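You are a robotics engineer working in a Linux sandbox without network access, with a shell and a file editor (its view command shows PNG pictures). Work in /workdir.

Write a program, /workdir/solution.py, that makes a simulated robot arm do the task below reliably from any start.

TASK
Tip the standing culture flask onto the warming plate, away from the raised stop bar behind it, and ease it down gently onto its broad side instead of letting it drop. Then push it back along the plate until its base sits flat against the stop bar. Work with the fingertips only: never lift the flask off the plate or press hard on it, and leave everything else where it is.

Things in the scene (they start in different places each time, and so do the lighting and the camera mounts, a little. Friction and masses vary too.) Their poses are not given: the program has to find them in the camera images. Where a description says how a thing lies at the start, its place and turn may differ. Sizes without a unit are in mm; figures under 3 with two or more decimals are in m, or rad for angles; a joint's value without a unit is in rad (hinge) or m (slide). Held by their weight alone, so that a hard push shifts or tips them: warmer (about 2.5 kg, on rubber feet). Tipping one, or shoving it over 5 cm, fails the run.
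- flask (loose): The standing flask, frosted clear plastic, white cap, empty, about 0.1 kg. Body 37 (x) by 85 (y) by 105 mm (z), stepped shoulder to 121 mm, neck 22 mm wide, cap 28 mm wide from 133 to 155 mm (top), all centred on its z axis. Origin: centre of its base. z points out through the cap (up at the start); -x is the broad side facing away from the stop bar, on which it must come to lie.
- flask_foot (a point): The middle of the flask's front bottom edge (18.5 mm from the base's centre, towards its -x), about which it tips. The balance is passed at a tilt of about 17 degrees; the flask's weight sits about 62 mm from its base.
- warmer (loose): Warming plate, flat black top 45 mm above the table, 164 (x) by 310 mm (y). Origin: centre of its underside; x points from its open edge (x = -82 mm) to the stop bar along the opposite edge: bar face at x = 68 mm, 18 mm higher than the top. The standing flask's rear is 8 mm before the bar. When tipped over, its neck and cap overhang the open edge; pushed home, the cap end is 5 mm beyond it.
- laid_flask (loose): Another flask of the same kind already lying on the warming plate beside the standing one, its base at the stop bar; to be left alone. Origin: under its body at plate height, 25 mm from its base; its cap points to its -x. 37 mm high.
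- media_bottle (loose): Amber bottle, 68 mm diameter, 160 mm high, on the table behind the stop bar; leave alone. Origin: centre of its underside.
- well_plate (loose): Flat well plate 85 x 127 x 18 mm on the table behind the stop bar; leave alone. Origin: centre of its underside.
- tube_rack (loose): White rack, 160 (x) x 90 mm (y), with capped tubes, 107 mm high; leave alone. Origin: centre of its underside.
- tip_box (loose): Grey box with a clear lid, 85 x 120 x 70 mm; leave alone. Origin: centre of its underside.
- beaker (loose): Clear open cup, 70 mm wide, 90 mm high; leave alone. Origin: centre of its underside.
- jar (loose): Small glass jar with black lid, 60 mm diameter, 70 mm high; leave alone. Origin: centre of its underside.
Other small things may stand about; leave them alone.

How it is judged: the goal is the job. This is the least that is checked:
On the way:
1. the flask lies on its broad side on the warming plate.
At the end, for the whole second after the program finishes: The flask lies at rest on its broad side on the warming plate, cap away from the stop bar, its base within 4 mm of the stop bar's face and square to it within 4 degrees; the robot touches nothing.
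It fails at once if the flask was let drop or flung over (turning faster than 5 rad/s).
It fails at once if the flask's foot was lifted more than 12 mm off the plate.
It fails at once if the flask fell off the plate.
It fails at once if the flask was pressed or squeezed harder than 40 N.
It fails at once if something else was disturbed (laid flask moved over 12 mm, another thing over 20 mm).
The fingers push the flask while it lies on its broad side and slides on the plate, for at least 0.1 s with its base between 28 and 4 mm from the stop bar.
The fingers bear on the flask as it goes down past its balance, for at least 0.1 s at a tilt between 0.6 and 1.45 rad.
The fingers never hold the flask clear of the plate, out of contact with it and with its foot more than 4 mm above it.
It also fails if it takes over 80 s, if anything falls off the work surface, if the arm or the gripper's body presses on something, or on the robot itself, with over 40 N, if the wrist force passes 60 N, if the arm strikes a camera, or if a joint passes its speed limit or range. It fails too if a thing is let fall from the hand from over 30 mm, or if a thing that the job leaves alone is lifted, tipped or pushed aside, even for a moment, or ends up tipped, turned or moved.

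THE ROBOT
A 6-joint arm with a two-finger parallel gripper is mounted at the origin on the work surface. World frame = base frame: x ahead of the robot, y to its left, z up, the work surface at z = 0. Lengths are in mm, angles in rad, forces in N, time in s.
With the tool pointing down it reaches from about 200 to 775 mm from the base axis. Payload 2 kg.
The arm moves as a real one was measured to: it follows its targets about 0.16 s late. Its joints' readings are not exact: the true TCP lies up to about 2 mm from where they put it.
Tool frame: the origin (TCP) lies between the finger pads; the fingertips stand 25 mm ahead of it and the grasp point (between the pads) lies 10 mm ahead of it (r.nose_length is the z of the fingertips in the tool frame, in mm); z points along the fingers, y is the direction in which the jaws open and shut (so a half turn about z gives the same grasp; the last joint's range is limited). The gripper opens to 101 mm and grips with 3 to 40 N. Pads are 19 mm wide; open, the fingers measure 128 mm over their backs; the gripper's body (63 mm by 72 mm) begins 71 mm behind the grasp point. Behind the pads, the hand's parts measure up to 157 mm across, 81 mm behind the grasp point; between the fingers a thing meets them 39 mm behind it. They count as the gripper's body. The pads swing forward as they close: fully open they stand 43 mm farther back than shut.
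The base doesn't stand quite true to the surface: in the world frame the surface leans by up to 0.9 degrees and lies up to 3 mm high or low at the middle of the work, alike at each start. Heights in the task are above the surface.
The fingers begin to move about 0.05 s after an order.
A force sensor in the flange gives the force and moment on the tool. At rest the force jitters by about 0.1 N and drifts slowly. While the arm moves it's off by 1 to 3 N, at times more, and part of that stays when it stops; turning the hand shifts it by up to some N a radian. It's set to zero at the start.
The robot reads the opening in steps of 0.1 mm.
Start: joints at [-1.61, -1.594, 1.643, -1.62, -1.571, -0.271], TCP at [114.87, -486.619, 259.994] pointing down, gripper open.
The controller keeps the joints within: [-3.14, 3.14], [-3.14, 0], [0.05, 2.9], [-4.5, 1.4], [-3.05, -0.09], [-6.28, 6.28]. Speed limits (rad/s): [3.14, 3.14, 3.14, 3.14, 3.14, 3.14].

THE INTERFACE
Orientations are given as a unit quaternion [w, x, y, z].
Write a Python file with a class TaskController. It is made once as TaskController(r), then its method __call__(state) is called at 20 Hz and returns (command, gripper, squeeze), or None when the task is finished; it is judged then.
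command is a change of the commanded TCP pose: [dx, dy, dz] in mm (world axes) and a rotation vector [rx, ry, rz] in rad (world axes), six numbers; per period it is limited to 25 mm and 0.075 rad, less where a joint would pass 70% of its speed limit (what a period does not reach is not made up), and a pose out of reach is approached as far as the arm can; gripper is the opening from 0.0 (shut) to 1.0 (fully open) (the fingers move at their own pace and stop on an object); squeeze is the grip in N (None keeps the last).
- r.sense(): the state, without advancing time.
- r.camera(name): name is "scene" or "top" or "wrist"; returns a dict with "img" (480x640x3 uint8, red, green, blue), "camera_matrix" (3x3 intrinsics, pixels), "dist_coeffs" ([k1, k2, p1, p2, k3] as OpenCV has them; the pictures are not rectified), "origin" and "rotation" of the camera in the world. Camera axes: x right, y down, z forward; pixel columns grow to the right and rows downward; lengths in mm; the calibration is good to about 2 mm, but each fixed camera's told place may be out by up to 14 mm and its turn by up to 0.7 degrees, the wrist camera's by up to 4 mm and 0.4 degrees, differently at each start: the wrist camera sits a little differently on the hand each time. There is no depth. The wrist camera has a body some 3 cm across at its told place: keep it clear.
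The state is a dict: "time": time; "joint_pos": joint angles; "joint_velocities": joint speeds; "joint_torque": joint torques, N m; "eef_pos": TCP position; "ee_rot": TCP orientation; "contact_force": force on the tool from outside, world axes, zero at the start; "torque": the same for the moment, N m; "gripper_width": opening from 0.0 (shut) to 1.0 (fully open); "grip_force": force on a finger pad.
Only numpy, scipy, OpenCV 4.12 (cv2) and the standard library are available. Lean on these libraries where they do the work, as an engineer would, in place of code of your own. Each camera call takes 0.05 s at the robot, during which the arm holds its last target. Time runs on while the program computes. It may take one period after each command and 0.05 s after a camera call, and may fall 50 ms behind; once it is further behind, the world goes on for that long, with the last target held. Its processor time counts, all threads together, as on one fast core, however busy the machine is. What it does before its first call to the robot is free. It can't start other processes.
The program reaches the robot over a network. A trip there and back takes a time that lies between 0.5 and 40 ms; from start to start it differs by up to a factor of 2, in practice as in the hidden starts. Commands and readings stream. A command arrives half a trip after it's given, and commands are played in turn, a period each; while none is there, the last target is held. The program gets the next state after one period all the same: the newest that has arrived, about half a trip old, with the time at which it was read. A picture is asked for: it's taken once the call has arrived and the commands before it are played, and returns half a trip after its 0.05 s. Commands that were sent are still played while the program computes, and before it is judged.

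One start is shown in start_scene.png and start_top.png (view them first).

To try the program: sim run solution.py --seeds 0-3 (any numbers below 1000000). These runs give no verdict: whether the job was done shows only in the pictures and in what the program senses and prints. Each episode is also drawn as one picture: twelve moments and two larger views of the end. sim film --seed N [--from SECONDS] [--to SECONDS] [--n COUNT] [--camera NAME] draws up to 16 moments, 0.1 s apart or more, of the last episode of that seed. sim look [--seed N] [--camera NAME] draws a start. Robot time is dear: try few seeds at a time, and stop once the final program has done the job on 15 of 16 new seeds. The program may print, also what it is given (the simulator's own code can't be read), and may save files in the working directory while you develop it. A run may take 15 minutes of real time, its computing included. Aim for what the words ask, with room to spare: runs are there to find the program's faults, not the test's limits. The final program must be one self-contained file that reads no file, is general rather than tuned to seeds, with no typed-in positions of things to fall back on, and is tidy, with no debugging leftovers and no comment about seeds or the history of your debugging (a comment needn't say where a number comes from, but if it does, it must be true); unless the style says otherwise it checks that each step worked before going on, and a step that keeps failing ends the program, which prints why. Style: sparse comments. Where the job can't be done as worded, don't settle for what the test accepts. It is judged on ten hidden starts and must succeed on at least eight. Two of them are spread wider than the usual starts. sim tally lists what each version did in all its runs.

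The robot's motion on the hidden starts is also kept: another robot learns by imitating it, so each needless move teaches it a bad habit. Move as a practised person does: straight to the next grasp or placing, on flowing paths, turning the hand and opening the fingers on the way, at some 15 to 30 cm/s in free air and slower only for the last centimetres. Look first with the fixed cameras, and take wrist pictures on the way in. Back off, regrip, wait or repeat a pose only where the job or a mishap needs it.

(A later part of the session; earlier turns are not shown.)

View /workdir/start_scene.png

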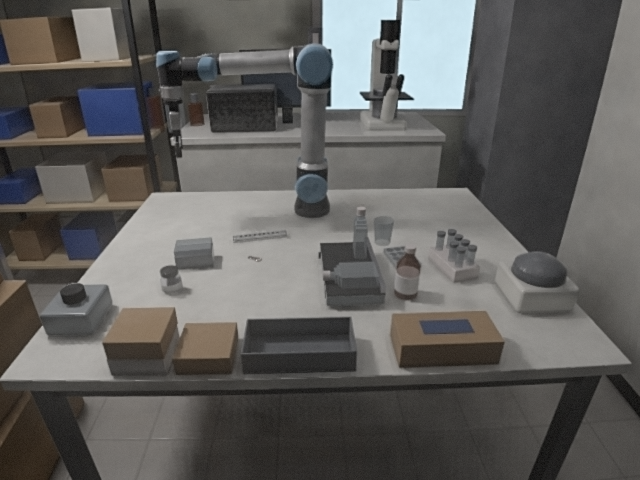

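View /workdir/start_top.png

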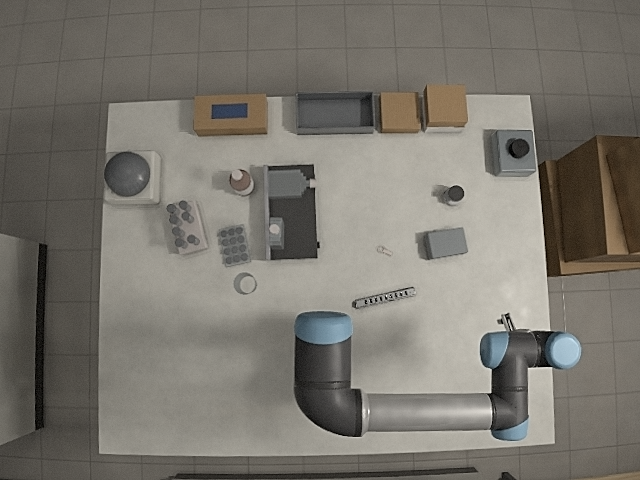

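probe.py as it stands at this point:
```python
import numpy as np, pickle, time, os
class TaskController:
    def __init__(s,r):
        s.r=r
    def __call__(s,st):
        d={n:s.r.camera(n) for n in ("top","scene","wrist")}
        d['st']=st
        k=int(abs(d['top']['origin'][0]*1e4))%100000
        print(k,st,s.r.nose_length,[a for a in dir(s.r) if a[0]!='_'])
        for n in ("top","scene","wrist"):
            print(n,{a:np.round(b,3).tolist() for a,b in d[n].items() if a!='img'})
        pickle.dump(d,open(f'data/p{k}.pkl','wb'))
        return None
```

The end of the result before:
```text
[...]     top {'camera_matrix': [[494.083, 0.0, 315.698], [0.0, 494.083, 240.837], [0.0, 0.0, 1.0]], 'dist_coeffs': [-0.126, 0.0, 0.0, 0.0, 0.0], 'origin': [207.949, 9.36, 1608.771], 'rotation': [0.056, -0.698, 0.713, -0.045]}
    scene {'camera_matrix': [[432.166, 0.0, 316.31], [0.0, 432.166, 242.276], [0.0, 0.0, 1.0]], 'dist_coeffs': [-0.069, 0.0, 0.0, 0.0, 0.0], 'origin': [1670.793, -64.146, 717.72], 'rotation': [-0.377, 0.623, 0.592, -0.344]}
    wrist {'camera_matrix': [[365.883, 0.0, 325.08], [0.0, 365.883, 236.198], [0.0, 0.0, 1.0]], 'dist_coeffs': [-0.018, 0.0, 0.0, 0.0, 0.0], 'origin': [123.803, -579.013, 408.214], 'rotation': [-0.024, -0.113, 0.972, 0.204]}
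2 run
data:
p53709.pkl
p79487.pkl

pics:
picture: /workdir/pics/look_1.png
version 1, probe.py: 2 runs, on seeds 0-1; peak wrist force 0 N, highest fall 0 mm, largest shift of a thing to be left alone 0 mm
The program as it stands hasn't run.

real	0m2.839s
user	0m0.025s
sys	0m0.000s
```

```bash
cd /workdir; for s in 3 4 5 6 7 8 9 10 11 12 13; do sim look --seed $s --camera top; done;  sim look --seed 3 --camera wrist; python3 -c "
import cv2,numpy as np
I=[cv2.imread(f'pics/look_{i}.png') for i in range(1,13)]
print(I[0].shape)
I=[i[60:400,80:580] for i in I]
cv2.imwrite('m.png',np.vstack([np.hstack(I[k*3:k*3+3]) for k in range(4)]))
"
```

View /workdir/m.png

View /workdir/pics/look_13.png

```text
picture: /workdir/pics/look_2.png
picture: /workdir/pics/look_3.png
picture: /workdir/pics/look_4.png
picture: /workdir/pics/look_5.png
picture: /workdir/pics/look_6.png
picture: /workdir/pics/look_7.png
picture: /workdir/pics/look_8.png
picture: /workdir/pics/look_9.png
picture: /workdir/pics/look_10.png
picture: /workdir/pics/look_11.png
picture: /workdir/pics/look_12.png
picture: /workdir/pics/look_13.png
(480, 640, 3)
```

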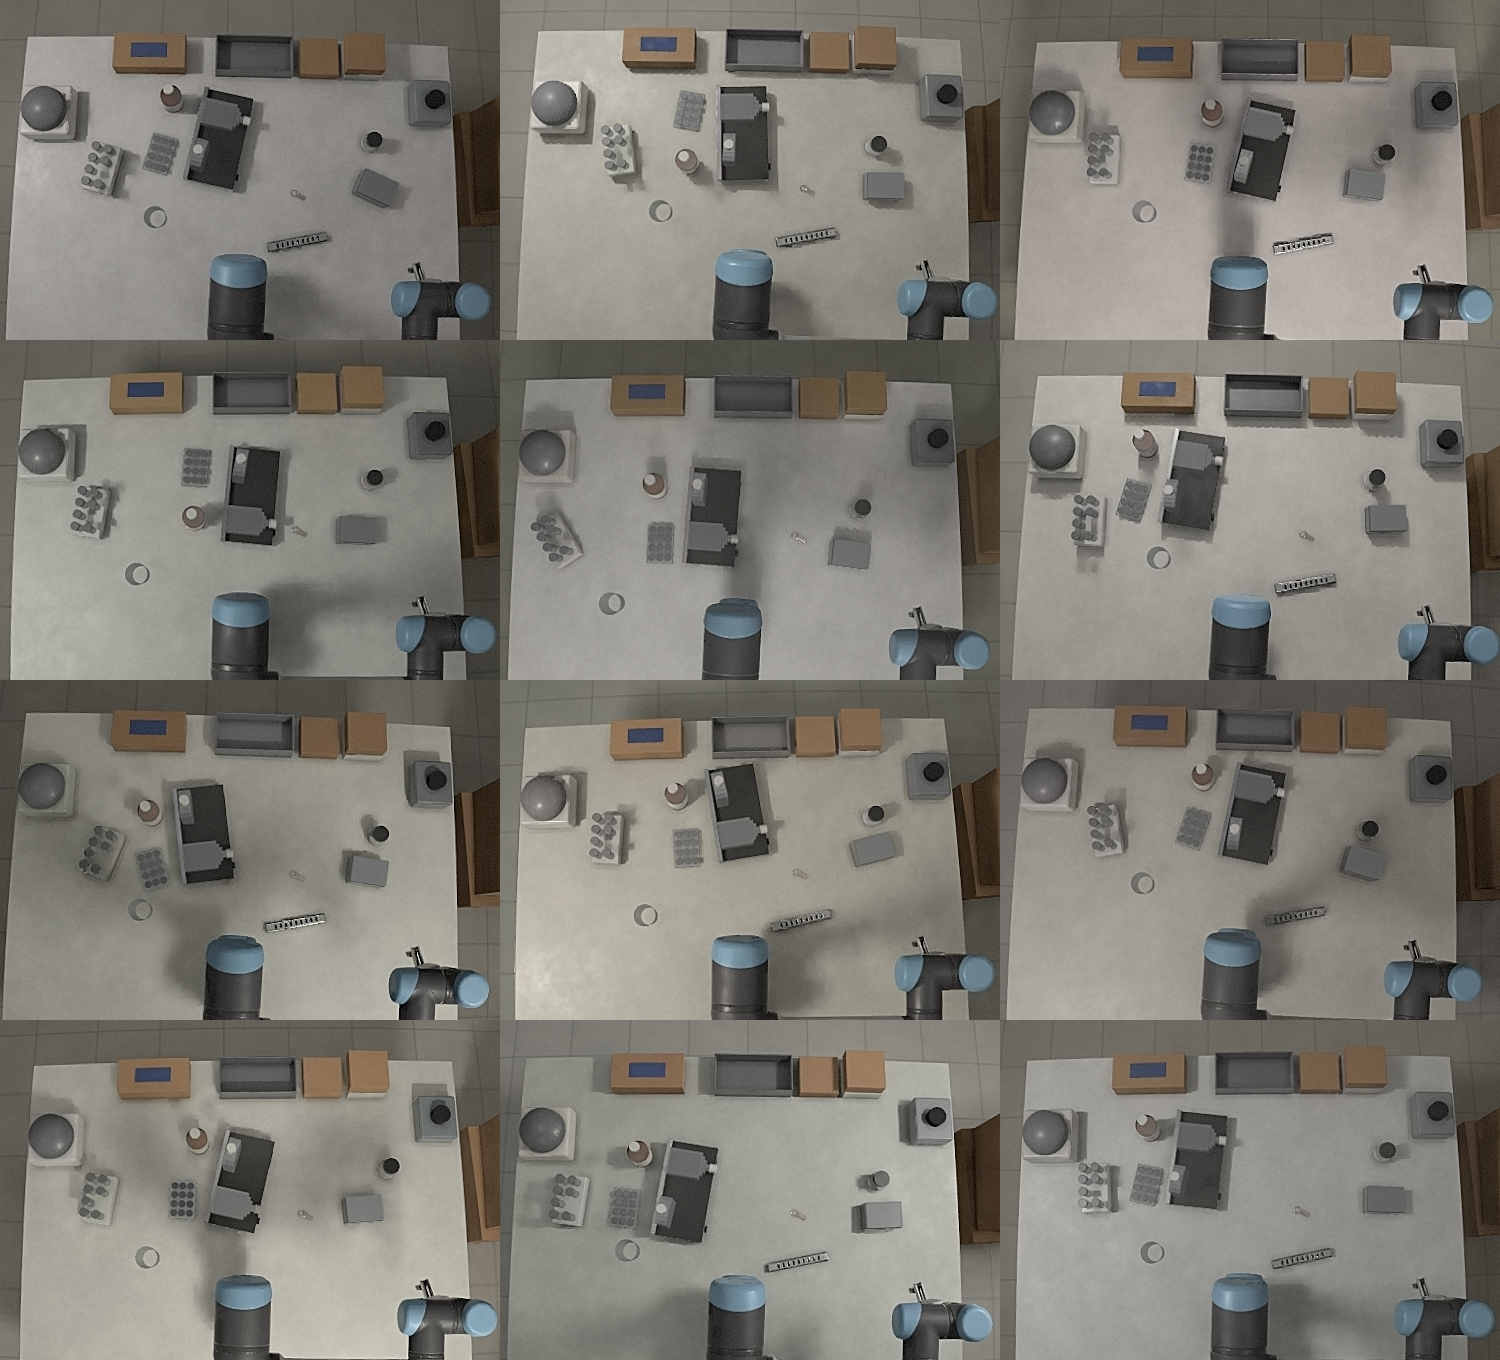

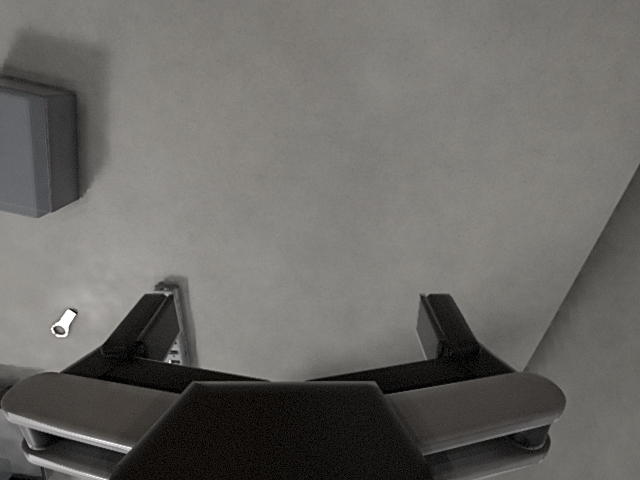

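```bash
cd /workdir; python3 -c "
import cv2,numpy as np,pickle
from scipy.spatial.transform import Rotation as R
np.set_printoptions(precision=3,suppress=True)
rows=[]
for f in ('p53709','p79487'):
  d=pickle.load(open(f'data/{f}.pkl','rb'))
  rows.append(np.hstack([cv2.resize(x[...,::-1],None,fx=4,fy=4,interpolation=cv2.INTER_CUBIC) for x in (d['top']['img'][130:280,200:380],d['scene']['img'][180:330,270:450])]))
  q=lambda a:R.from_quat(np.roll(a,-1)).as_matrix()
  T=q(d['st']['ee_rot']);print(T)
  print(T.T@(d['wrist']['origin']-d['st']['eef_pos']),T.T@q(d['wrist']['rotation']))
cv2.imwrite('m.png',np.vstack(rows))
"
```

View /workdir/m.png

```text
[[ 0.23  -0.973 -0.   ]
 [-0.973 -0.23   0.   ]
 [-0.     0.    -1.   ]]
[  91.977   12.532 -148.229] [[ 0.    -0.915 -0.403]
 [ 1.    -0.     0.001]
 [-0.001 -0.403  0.915]]
[[ 0.23  -0.973 -0.   ]
 [-0.973 -0.23  -0.   ]
 [ 0.     0.    -1.   ]]
[  91.975   12.529 -148.22 ] [[ 0.    -0.915 -0.403]
 [ 1.    -0.     0.001]
 [-0.001 -0.403  0.915]]
```

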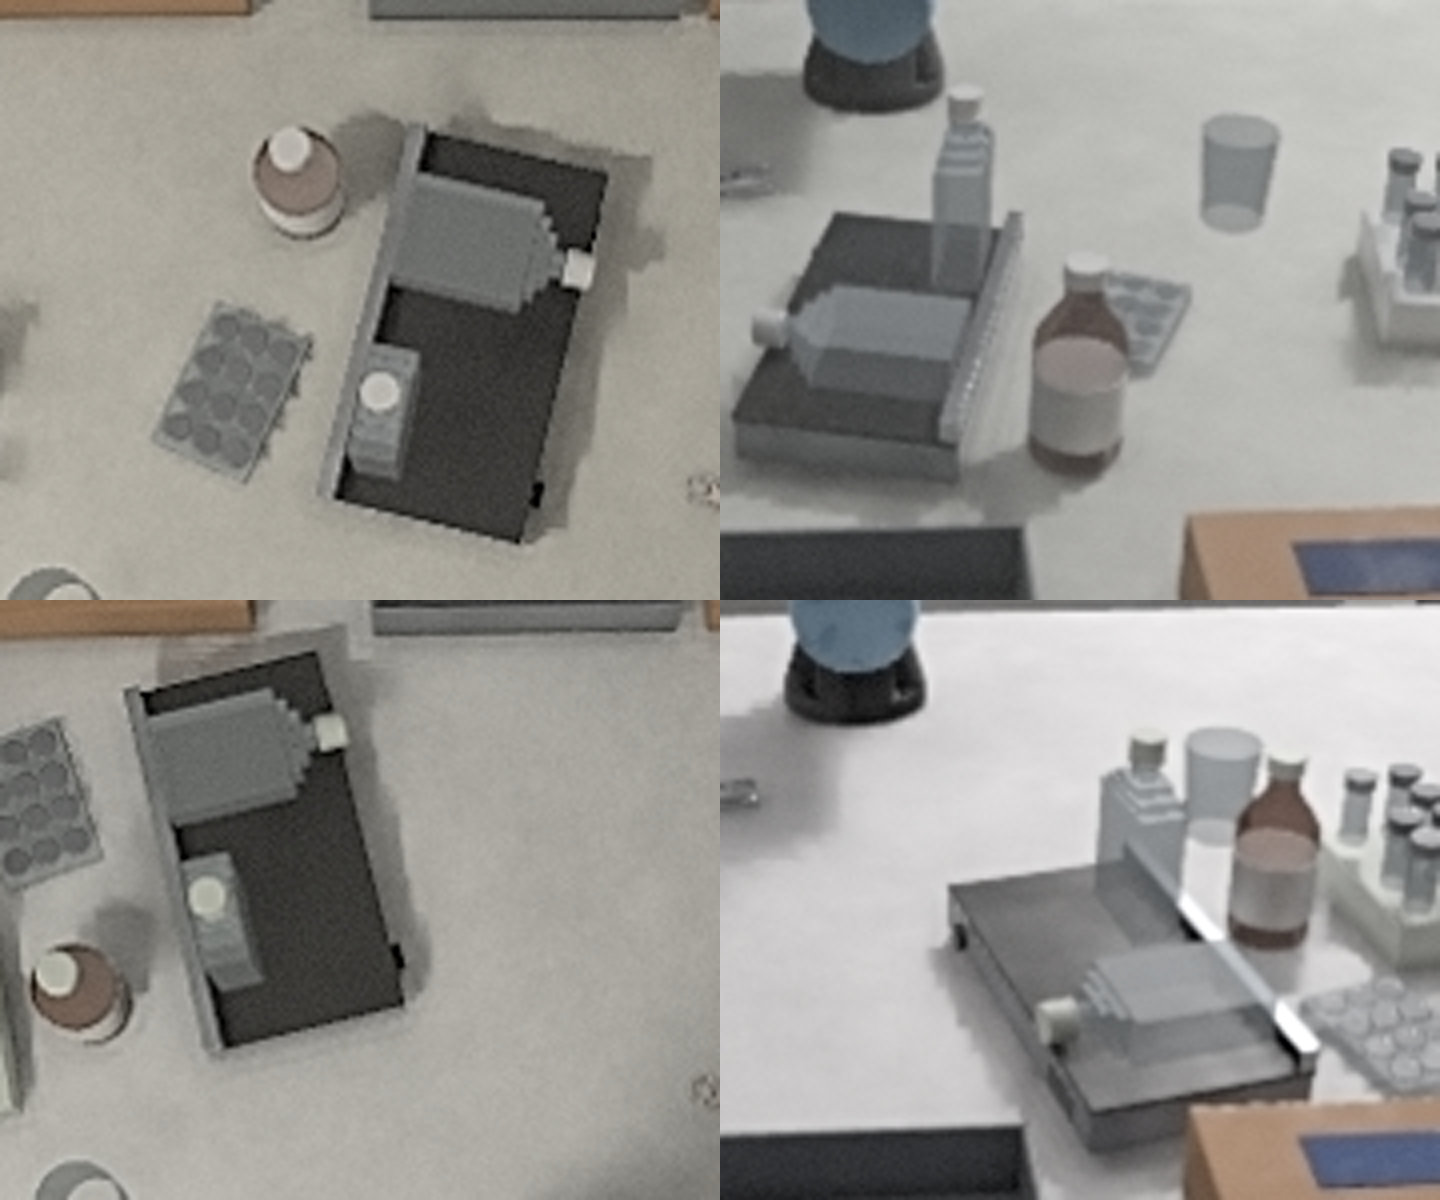

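```bash
cd /workdir; for s in $(seq 14 37); do sim look --seed $s --camera top >/dev/null; done
cat > base.py <<'E'
import cv2
import numpy as np
from scipy.spatial.transform import Rotation

PLATE_Z, EDGE_X, BAR_X, HALF_LEN = 45.0, -82.0, 68.0, 155.0
HEIGHT, CAP_R, STAND_X = 155.0, 14.0, 41.5

def quat(q):
    return Rotation.from_quat(np.roll(q, -1))

class Frame:
    def __init__(self, pos, rot):
        self.pos, self.rot = np.asarray(pos, float), rot
    def __call__(self, pts):
        return self.rot.apply(np.array(pts, float)) + self.pos

def level(x, y, z, yaw):
    return Frame([x, y, z], Rotation.from_euler("z", yaw))

class View:
    def __init__(self, shot):
        self.log = np.log(cv2.cvtColor(shot["img"], cv2.COLOR_RGB2GRAY).astype(np.float32) + 20)
        self.K = np.asarray(shot["camera_matrix"], float)
        self.dist = np.asarray(shot["dist_coeffs"], float)
        self.origin = np.asarray(shot["origin"], float)
        self.R = quat(shot["rotation"]).as_matrix()
    def project(self, pts):
        cam = (np.reshape(pts, (-1, 3)) - self.origin) @ self.R
        return cv2.projectPoints(cam, np.zeros(3), np.zeros(3), self.K, self.dist)[0][:, 0]
    def rectify(self, frame, corner, size, step):
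        axes = frame.rot.as_matrix()
        H = self.R.T @ np.column_stack([axes[:, 0] * step, axes[:, 1] * step, frame(corner) - self.origin])
        maps = cv2.initUndistortRectifyMap(self.K, self.dist, np.linalg.inv(H), np.eye(3), size, cv2.CV_32FC1)
        return cv2.remap(self.log, *maps, cv2.INTER_LINEAR, borderMode=cv2.BORDER_REPLICATE)

def warmer_template(side, yaw, step, half):
    gx, gy = np.meshgrid(*[np.arange(-half, half + 1, dtype=np.float32) * step] * 2)
    c, s = np.float32([np.cos(yaw), np.sin(yaw)])
    x, y = c * gx + s * gy, (c * gy - s * gx) * side
    def box(x0, x1, y0, y1):
        return np.clip(np.minimum.reduce([x - x0, x1 - x, y - y0, y1 - y]) / step + 0.5, 0, 1)
    dark = (box(EDGE_X, BAR_X, -HALF_LEN, HALF_LEN) + 0.3 * box(BAR_X, 82, -HALF_LEN, HALF_LEN)
            - 0.55 * box(-48, BAR_X, -122, -38) - 0.55 * box(23, BAR_X, 30, 115))
    support = box(-107, 107, -180, 180)
    return dark - support * dark.sum() / support.sum(), support

def find_warmer(view):
    corner, step, half = np.array([50.0, -600.0, PLATE_Z]), 8.0, 27
    img = view.rectify(level(0,0,0,0), corner, (115, 150), step)
    def best(img, corner, step, half, options):
        found = []
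        for side, yaw in options:
            t, m = warmer_template(side, yaw, step, half)
            corr = cv2.matchTemplate(img, t, cv2.TM_CCORR)
            _, top, _, (u, v) = cv2.minMaxLoc(corr)
            patch = img[v:v + len(t), u:u + len(t)]
            score = np.corrcoef(patch[m > .5], t[m > .5])[0, 1]
            found.append((score, *(corner[:2] + (np.array([u, v]) + half) * step), yaw, side))
        return max(found)
    _, x, y, yaw, side = best(img, corner, step, half, [(1, a) for a in np.radians(np.arange(0, 180, 6))])
    corner = np.array([x - 240, y - 240, PLATE_Z])
    img = view.rectify(level(0,0,0,0), corner, (161, 161), 3.0)
    _, x, y, yaw, side = best(img, corner, 3.0, 70, [(s, yaw + a) for s in (-1, 1) for a in (0, np.pi)])
    return best(img, corner, 3.0, 70, [(side, yaw + a) for a in np.radians(np.arange(-6, 7))])

def find_cap(view, warmer, side):
    corner = np.array([STAND_X - 36, side * 75 - 84, PLATE_Z + HEIGHT])
    img = view.rectify(warmer, corner, (73, 169), 1.0)
    rad = np.hypot(*np.mgrid[-22:23, -22:23])
    t = (rad < CAP_R).astype(np.float32)
    _, score, _, at = cv2.minMaxLoc(cv2.matchTemplate(np.exp(img), t, cv2.TM_CCOEFF_NORMED, mask=(rad<21).astype(np.float32)))
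    return score, corner[:2] + at + 22
E
cat > t1.py <<'E'
from base import *
import pickle,time
d=pickle.load(open('data/p53709.pkl','rb'))['top']
out=[]
for i in [*range(1,13),*range(14,38)]:
    d['img']=cv2.imread(f'pics/look_{i}.png')[...,::-1].copy()
    t=time.time();v=View(d);s,x,y,yaw,side=find_warmer(v);W=level(x,y,0,yaw);c,p=find_cap(v,W,side)
    print(i,np.round([s,x,y,np.degrees(yaw),side,c,*p,time.time()-t],2).tolist())
    im=cv2.resize(d['img'][...,::-1],None,fx=2,fy=2)
    P=v.project(W([[-82,-155,45],[68,-155,45],[68,155,45],[-82,155,45],[*p,200],[0,0,45]]))*2+.5
    for q in P[:5]:cv2.circle(im,tuple(np.round(q).astype(int)),2,(0,0,255),-1)
    u,w=P[5].astype(int);out.append(im[w-125:w+125,u-90:u+90])
cv2.imwrite('m.png',np.vstack([np.hstack(out[k*9:k*9+9]) for k in range(4)]))
E
python3 t1.py
```

View /workdir/m.png

```text
1 [0.46, 714.0, -208.0, -2.0, 1.0, 0.35, 33.5, 109.0, 0.06]
2 [0.5, 719.0, -256.0, -2.0, 1.0, 0.52, 53.5, 23.0, 0.04]
3 [0.46, 348.0, -189.0, 10.0, 1.0, 0.38, 27.5, 47.0, 0.04]
4 [0.49, 290.0, -86.0, 177.0, -1.0, 0.33, 34.5, -93.0, 0.04]
5 [0.47, 706.0, 157.0, 176.0, -1.0, 0.38, 55.5, -116.0, 0.04]
6 [0.49, 701.0, -120.0, 0.0, 1.0, 0.1, 55.5, 133.0, 0.04]
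7 [0.47, 732.0, -115.0, -4.0, -1.0, 0.39, 27.5, -90.0, 0.04]
8 [0.45, 635.0, -152.0, 97.0, -1.0, 0.45, 33.5, -18.0, 0.04]
9 [0.47, 647.0, -213.0, 84.0, 1.0, 0.42, 43.5, 33.0, 0.04]
10 [0.49, 732.0, -123.0, -6.0, 1.0, 0.38, 54.5, 112.0, 0.04]
11 [0.51, 722.0, 142.0, 0.0, -1.0, 0.45, 55.5, -15.0, 0.04]
12 [0.47, 730.0, -125.0, 0.0, 1.0, 0.42, 53.5, 133.0, 0.04]
14 [0.49, 713.0, -292.0, -4.0, -1.0, 0.39, 38.5, -42.0, 0.04]
15 [0.5, 716.0, -123.0, -3.0, -1.0, 0.5, 55.5, -100.0, 0.04]
16 [0.5, 621.0, -283.0, 88.0, 1.0, 0.5, 39.5, 77.0, 0.04]
17 [0.52, 732.0, -127.0, -6.0, 1.0, 0.51, 48.5, 116.0, 0.04]
18 [0.44, 410.0, -176.0, 77.0, 1.0, 0.41, 27.5, 82.0, 0.04]
19 [0.44, 631.0, -181.0, 77.0, 1.0, 0.42, 30.5, 36.0, 0.04]
20 [0.49, 746.0, -40.0, 0.0, -1.0, 0.42, 55.5, -81.0, 0.05]
21 [0.53, 698.0, -139.0, 0.0, 1.0, 0.27, 53.5, 13.0, 0.04]
22 [0.55, 711.0, -237.0, 2.0, 1.0, 0.41, 55.5, 19.0, 0.04]
23 [0.46, 729.0, 198.0, 180.0, 1.0, 0.44, 55.5, 62.0, 0.04]
24 [0.45, 629.0, -101.0, 84.0, -1.0, 0.34, 36.5, -13.0, 0.04]
25 [0.51, 644.0, -251.0, 88.0, -1.0, 0.58, 50.5, -57.0, 0.04]
26 [0.43, 266.0, -232.0, 11.0, 1.0, 0.33, 27.5, 102.0, 0.04]
27 [0.51, 708.0, -257.0, -5.0, 1.0, 0.53, 27.5, 63.0, 0.04]
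28 [0.51, 685.0, -117.0, 0.0, -1.0, 0.4, 55.5, -105.0, 0.04]
29 [0.48, 714.0, -317.0, -4.0, 1.0, 0.49, 50.5, 103.0, 0.04]
30 [0.5, 629.0, -101.0, 92.0, 1.0, 0.38, 28.5, 27.0, 0.04]
31 [0.41, 720.0, -240.0, 84.0, 1.0, 0.48, 30.5, 54.0, 0.04]
32 [0.47, 749.0, -128.0, 0.0, 1.0, 0.32, 55.5, 47.0, 0.04]
33 [0.41, 475.0, -27.0, 83.0, -1.0, 0.45, 35.5, -71.0, 0.04]
34 [0.52, 698.0, -144.0, -2.0, -1.0, 0.48, 55.5, -68.0, 0.04]
35 [0.55, 351.0, -184.0, 12.0, 1.0, 0.39, 27.5, 115.0, 0.04]
36 [0.52, 706.0, -184.0, -2.0, 1.0, 0.51, 27.5, 19.0, 0.04]
37 [0.46, 701.0, 314.0, 28.0, 1.0, 0.44, 27.5, 77.0, 0.04]
```

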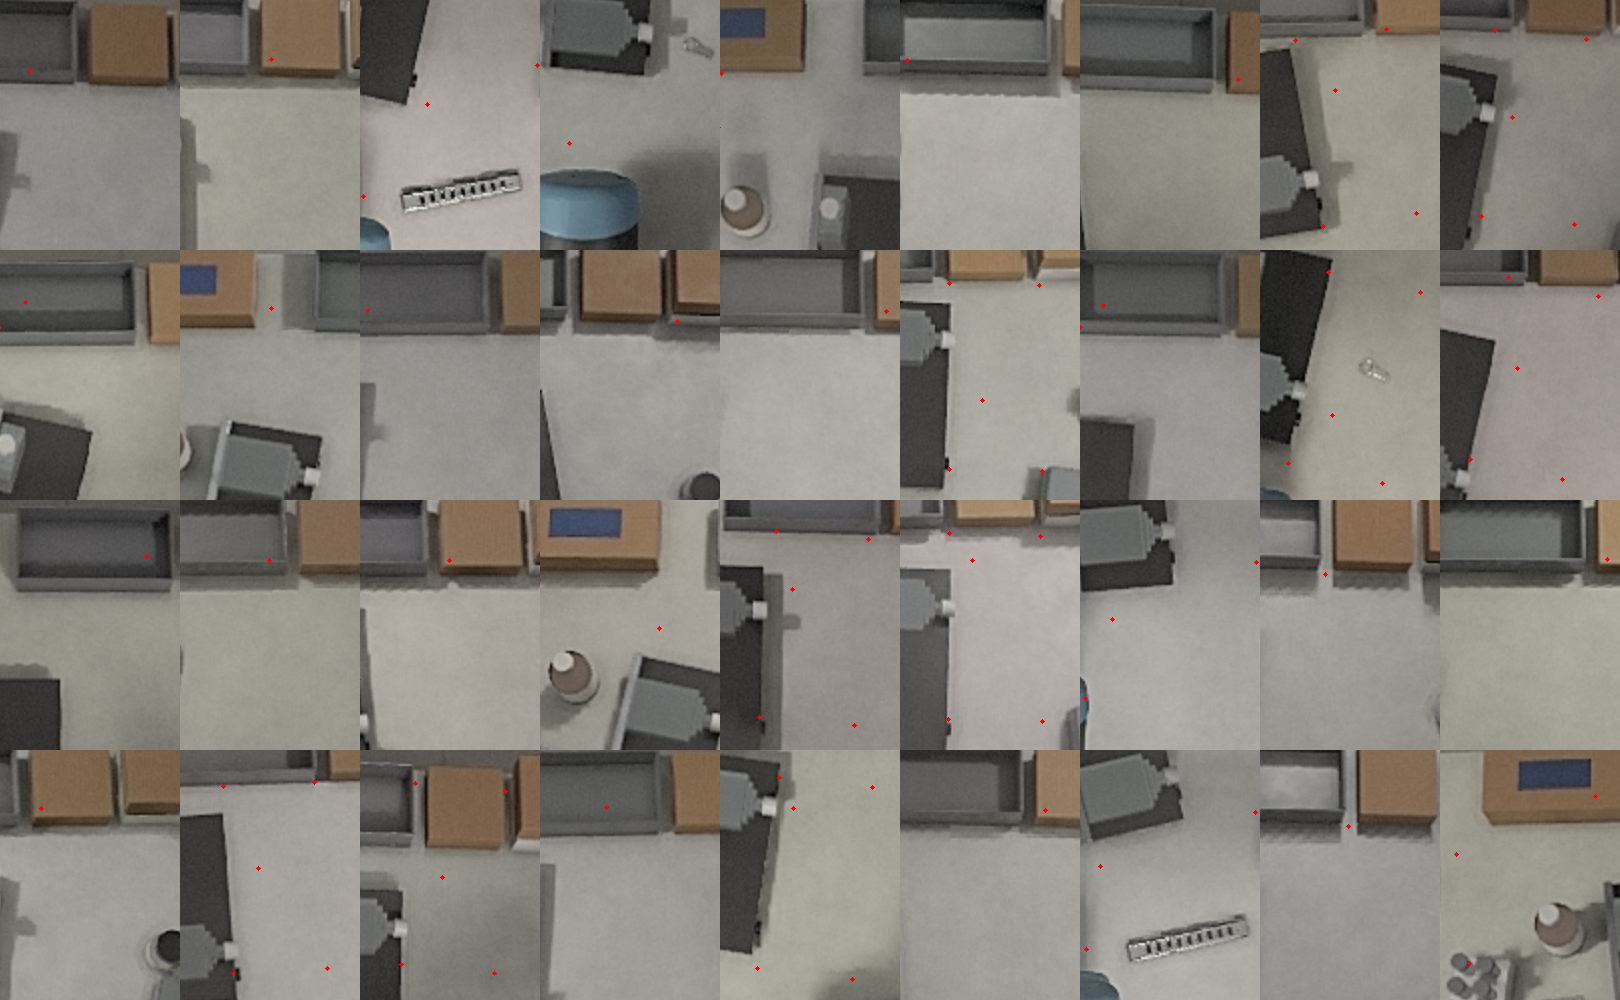

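```bash
cd /workdir; sed -i 's|return dark - support \* dark.sum() / support.sum(), support|return support * dark.sum() / support.sum() - dark, support|' base.py; python3 t1.py
```

View /workdir/m.png

```text
1 [0.83, 586.0, 59.0, 77.0, 1.0, 0.92, 36.5, 76.0, 0.04]
2 [0.75, 605.0, -19.0, 91.0, 1.0, 0.77, 43.5, 70.0, 0.04]
3 [0.81, 548.0, -77.0, 76.0, 1.0, 0.57, 36.5, 74.0, 0.04]
4 [0.82, 530.0, -45.0, 84.0, -1.0, 0.75, 39.5, -76.0, 0.04]
5 [0.84, 466.0, 80.0, 85.0, -1.0, 0.89, 39.5, -66.0, 0.04]
6 [0.77, 584.0, 142.0, 80.0, 1.0, 0.79, 43.5, 72.0, 0.04]
7 [0.78, 538.0, 107.0, 96.0, -1.0, 0.8, 37.5, -74.0, 0.04]
8 [0.77, 607.0, 0.0, 99.0, -1.0, 0.78, 41.5, -65.0, 0.04]
9 [0.83, 602.0, -51.0, 78.0, 1.0, 0.81, 38.5, 92.0, 0.04]
10 [0.81, 512.0, -11.0, 76.0, -1.0, 0.87, 40.5, -61.0, 0.04]
11 [0.82, 482.0, 165.0, 80.0, 1.0, 0.9, 37.5, 82.0, 0.04]
12 [0.82, 583.0, 128.0, 83.0, 1.0, 0.8, 40.5, 88.0, 0.04]
14 [0.64, 528.0, -88.0, 98.0, -1.0, 0.9, 42.5, -70.0, 0.04]
15 [0.81, 573.0, 144.0, 75.0, -1.0, 0.87, 39.5, -83.0, 0.04]
16 [0.76, 594.0, -130.0, 87.0, 1.0, 0.82, 44.5, 78.0, 0.04]
17 [0.8, 506.0, 32.0, 84.0, -1.0, 0.84, 39.5, -73.0, 0.04]
18 [0.82, 474.0, -37.0, 76.0, -1.0, 0.67, 40.5, -67.0, 0.04]
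19 [0.82, 559.0, -13.0, 77.0, -1.0, 0.85, 38.5, -69.0, 0.04]
20 [0.74, 509.0, 91.0, 90.0, -1.0, 0.83, 36.5, -76.0, 0.04]
21 [0.73, 549.0, 115.0, 78.0, -1.0, 0.47, 37.5, -24.0, 0.04]
22 [0.63, 618.0, -5.0, 94.0, -1.0, 0.85, 44.5, -67.0, 0.04]
23 [0.83, 509.0, 147.0, 77.0, 1.0, 0.9, 35.5, 73.0, 0.04]
24 [0.79, 581.0, 59.0, 88.0, 1.0, 0.88, 39.5, 84.0, 0.04]
25 [0.65, 591.0, -101.0, 87.0, 1.0, 0.85, 42.5, 70.0, 0.04]
26 [0.76, 479.0, -147.0, 94.0, -1.0, 0.66, 39.5, -66.0, 0.04]
27 [0.85, 575.0, -5.0, 83.0, 1.0, 0.85, 38.5, 84.0, 0.04]
28 [0.81, 503.0, 152.0, 75.0, 1.0, 0.88, 39.5, 81.0, 0.04]
29 [0.77, 586.0, -67.0, 84.0, 1.0, 0.82, 44.5, 71.0, 0.04]
30 [0.83, 578.0, 45.0, 94.0, -1.0, 0.85, 41.5, -67.0, 0.04]
31 [0.75, 551.0, -75.0, 88.0, 1.0, 0.79, 38.5, 72.0, 0.04]
32 [0.8, 626.0, 120.0, 85.0, -1.0, 0.88, 41.5, -61.0, 0.04]
33 [0.81, 519.0, 126.0, 81.0, 1.0, 0.9, 41.5, 81.0, 0.04]
34 [0.79, 503.0, 88.0, 93.0, -1.0, 0.9, 35.5, -71.0, 0.04]
35 [0.79, 573.0, -93.0, 103.0, -1.0, 0.72, 42.5, -87.0, 0.04]
36 [0.81, 549.0, 61.0, 86.0, 1.0, 0.91, 37.5, 69.0, 0.04]
37 [0.8, 538.0, 96.0, 96.0, 1.0, 0.86, 40.5, 67.0, 0.04]
```

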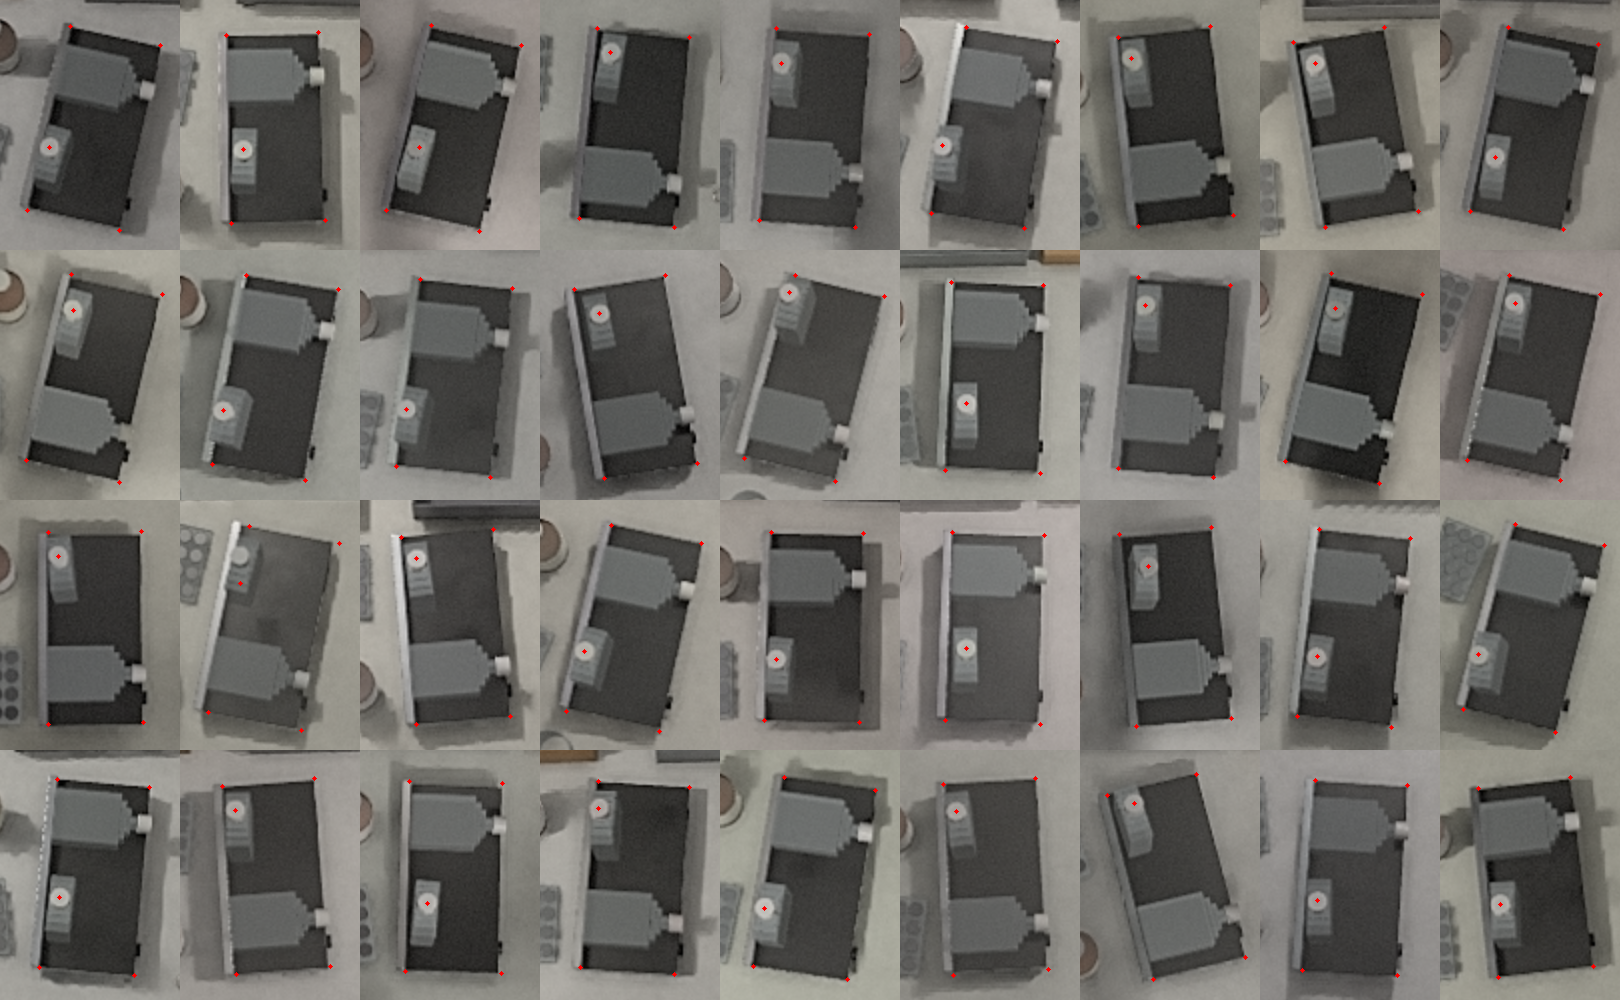

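```bash
cd /workdir; python3 - <<'E'
s=open('base.py').read()
s=s[:s.index('def find_cap')]+'''def find_disc(view, frame, centre, reach, step):
    half = int(CAP_R / step) + 4
    pad = np.round(np.array(reach) / step).astype(int) + half
    corner = np.array(centre, float) - [*pad * step, 0]
    img = cv2.GaussianBlur(view.rectify(frame, corner, tuple(map(int, 2 * pad + 1)), step), (0, 0), 1.0)
    gx, gy = (cv2.Sobel(img, -1, *d, scale=1 / 8) for d in ((1, 0), (0, 1)))
    norm = np.hypot(gx, gy) + 0.01
    dy, dx = np.mgrid[-half:half + 1, -half:half + 1].astype(np.float32)
    rad = np.hypot(dx, dy) + 1e-6
    ring = np.exp(-0.5 * (rad - CAP_R / step) ** 2)
    ring /= -rad * ring.sum()
    corr = sum(cv2.matchTemplate(g / norm, d * ring, cv2.TM_CCORR) for g, d in ((gx, dx), (gy, dy)))
    _, score, _, at = cv2.minMaxLoc(corr)
    return score, corner[:2] + (np.array(at) + half) * step

def find_cap(view, warmer, side):
    return find_disc(view, warmer, [STAND_X, side * 70, PLATE_Z + HEIGHT], (14, 55), 1.0)
'''
open('base.py','w').write(s)
open('probe.py','w').write(s+'''
import pickle
class TaskController:
    def __init__(s,r):
        s.r=r; s.g=s.run()
    def __call__(s,st):
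        s.st=st
        return next(s.g,None)
    def run(s):
        top=s.r.camera('top');v=View(top);sc,x,y,yaw,side=find_warmer(v);W=level(x,y,0,yaw);c,p=find_cap(v,W,side)
        D={'top':top,'W':(x,y,yaw,side,p),'shots':[]}
        p0=np.array(s.st['eef_pos']);R0=quat(s.st['ee_rot'])
        p1=W([*p,245]);R1=W.rot*Rotation.from_matrix([[0,-1,0],[-1,0,0],[0,0,-1]])
        rv=(R1*R0.inv()).as_rotvec();pp=p0;up=0
        for i in range(1,81):
            t=i/80;u=t*t*(3-2*t);q=p0+(p1-p0)*u+[0,0,50*np.sin(np.pi*t)**2]
            yield np.r_[q-pp,rv*(u-up)],.5,10
            pp=q;up=u
            if i in (1,48,56,62,68,74):D['shots'].append((s.r.camera('wrist'),s.st))
        for i in range(8):yield np.zeros(6),.5,10
        D['shots'].append((s.r.camera('wrist'),s.st))
        for g in (.3,0,.7):
            L=[]
            for i in range(20):
                yield np.zeros(6),g,10
                L.append(round(s.st['gripper_width']*101,1))
            print(L)
            D['shots'].append((s.r.camera('wrist'),s.st))
        print(sc,c,D['W'],[round(a[1]['time'],2) for a in D['shots']])
        pickle.dump(D,open(f'data/h{int(side)}.pkl','wb'))
''')
E
python3 t1.py | awk '{print $1,$7,$8,$9}' | paste - - - -; sim run probe.py --seeds 4;  sim run probe.py --seeds 21
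python3 -c "
import cv2,numpy as np,pickle
I=[]
for f in ('h1','h-1'):
  d=pickle.load(open(f'data/{f}.pkl','rb'))
  I+=[d['shots'][k][0]['img'][...,::-1] for k in (1,2,3,4,6,8)]
cv2.imwrite('m.png',np.vstack([np.hstack(I[k*3:k*3+3]) for k in range(4)]))"
```

View /workdir/m.png

```text
1 0.86, 36.5, 76.0,	2 0.87, 43.5, 70.0,	3 0.62, 40.5, 74.0,	4 0.83, 40.5, -76.0,
5 0.82, 38.5, -66.0,	6 0.77, 42.5, 72.0,	7 0.79, 36.5, -73.0,	8 0.82, 41.5, -65.0,
9 0.85, 38.5, 92.0,	10 0.82, 40.5, -61.0,	11 0.83, 37.5, 82.0,	12 0.77, 39.5, 88.0,
14 0.89, 41.5, -70.0,	15 0.82, 39.5, -84.0,	16 0.85, 44.5, 78.0,	17 0.83, 40.5, -73.0,
18 0.68, 41.5, -66.0,	19 0.8, 39.5, -71.0,	20 0.81, 36.5, -76.0,	21 0.46, 36.5, -81.0,
22 0.88, 44.5, -67.0,	23 0.84, 35.5, 73.0,	24 0.85, 39.5, 84.0,	25 0.85, 42.5, 70.0,
26 0.77, 38.5, -66.0,	27 0.87, 39.5, 84.0,	28 0.82, 39.5, 81.0,	29 0.88, 44.5, 71.0,
30 0.85, 41.5, -68.0,	31 0.85, 37.5, 72.0,	32 0.83, 41.5, -62.0,	33 0.84, 41.5, 81.0,
34 0.84, 36.5, -72.0,	35 0.8, 41.5, -88.0,	36 0.88, 37.5, 69.0,	37 0.85, 40.5, 66.0,
seed 4: ran (9.62 s)
  peaks (forces smoothed over 0.04 s; joint_speed as a share of its limit): {'wrist_N': 1.35, 'joint_speed': 0.19}
  printed:
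    [50.5, 49.3, 43.4, 37.0, 31.1, 30.3, 30.3, 30.3, 30.3, 30.3, 30.3, 30.3, 30.3, 30.3, 30.3, 30.3, 30.3, 30.3, 30.3, 30.3]
    [30.3, 29.1, 23.2, 16.8, 10.5, 4.1, 0.1, 0.0, -0.0, -0.0, -0.0, -0.0, -0.0, -0.0, -0.0, -0.0, -0.0, -0.0, -0.0, -0.0]
    [-0.0, 1.1, 7.1, 13.6, 19.8, 26.3, 32.5, 38.9, 45.4, 51.6, 58.0, 64.5, 70.1, 70.6, 70.7, 70.7, 70.7, 70.7, 70.7, 70.7]
    0.8155692524297572 0.6556327939033508 (np.float64(543.0), np.float64(-56.0), np.float64(1.3439035240356336), 1, array([39.5, 78. ])) [0.12, 2.55, 3.03, 3.42, 3.8, 4.18, 4.97, 6.05, 7.13, 8.22]
seed 4 drawn, picture: /workdir/pics/film_3_4.png
1 run
seed 21: ran (9.43 s)
  peaks (forces smoothed over 0.04 s; joint_speed as a share of its limit): {'wrist_N': 1.68, 'joint_speed': 0.25}
  printed:
    [50.5, 47.4, 41.3, 34.9, 30.6, 30.3, 30.3, 30.3, 30.3, 30.3, 30.3, 30.3, 30.3, 30.3, 30.3, 30.3, 30.3, 30.3, 30.3, 30.3]
    [30.3, 27.2, 21.1, 14.7, 8.3, 2.0, 0.0, 0.0, -0.0, -0.0, -0.0, -0.0, -0.0, -0.0, -0.0, -0.0, -0.0, -0.0, -0.0, -0.0]
    [-0.0, 3.0, 9.2, 15.7, 21.9, 28.3, 34.8, 41.0, 47.4, 53.7, 60.1, 66.6, 70.5, 70.7, 70.7, 70.7, 70.7, 70.7, 70.7, 70.7]
    0.7189171639296 0.4469456970691681 (np.float64(570.0), np.float64(120.0), np.float64(1.361356816555577), -1, array([ 38.5, -82. ])) [0.11, 2.52, 2.99, 3.36, 3.73, 4.09, 4.86, 5.92, 6.99, 8.06]
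seed 21 drawn, picture: /workdir/pics/film_4_21.png
1 run
```

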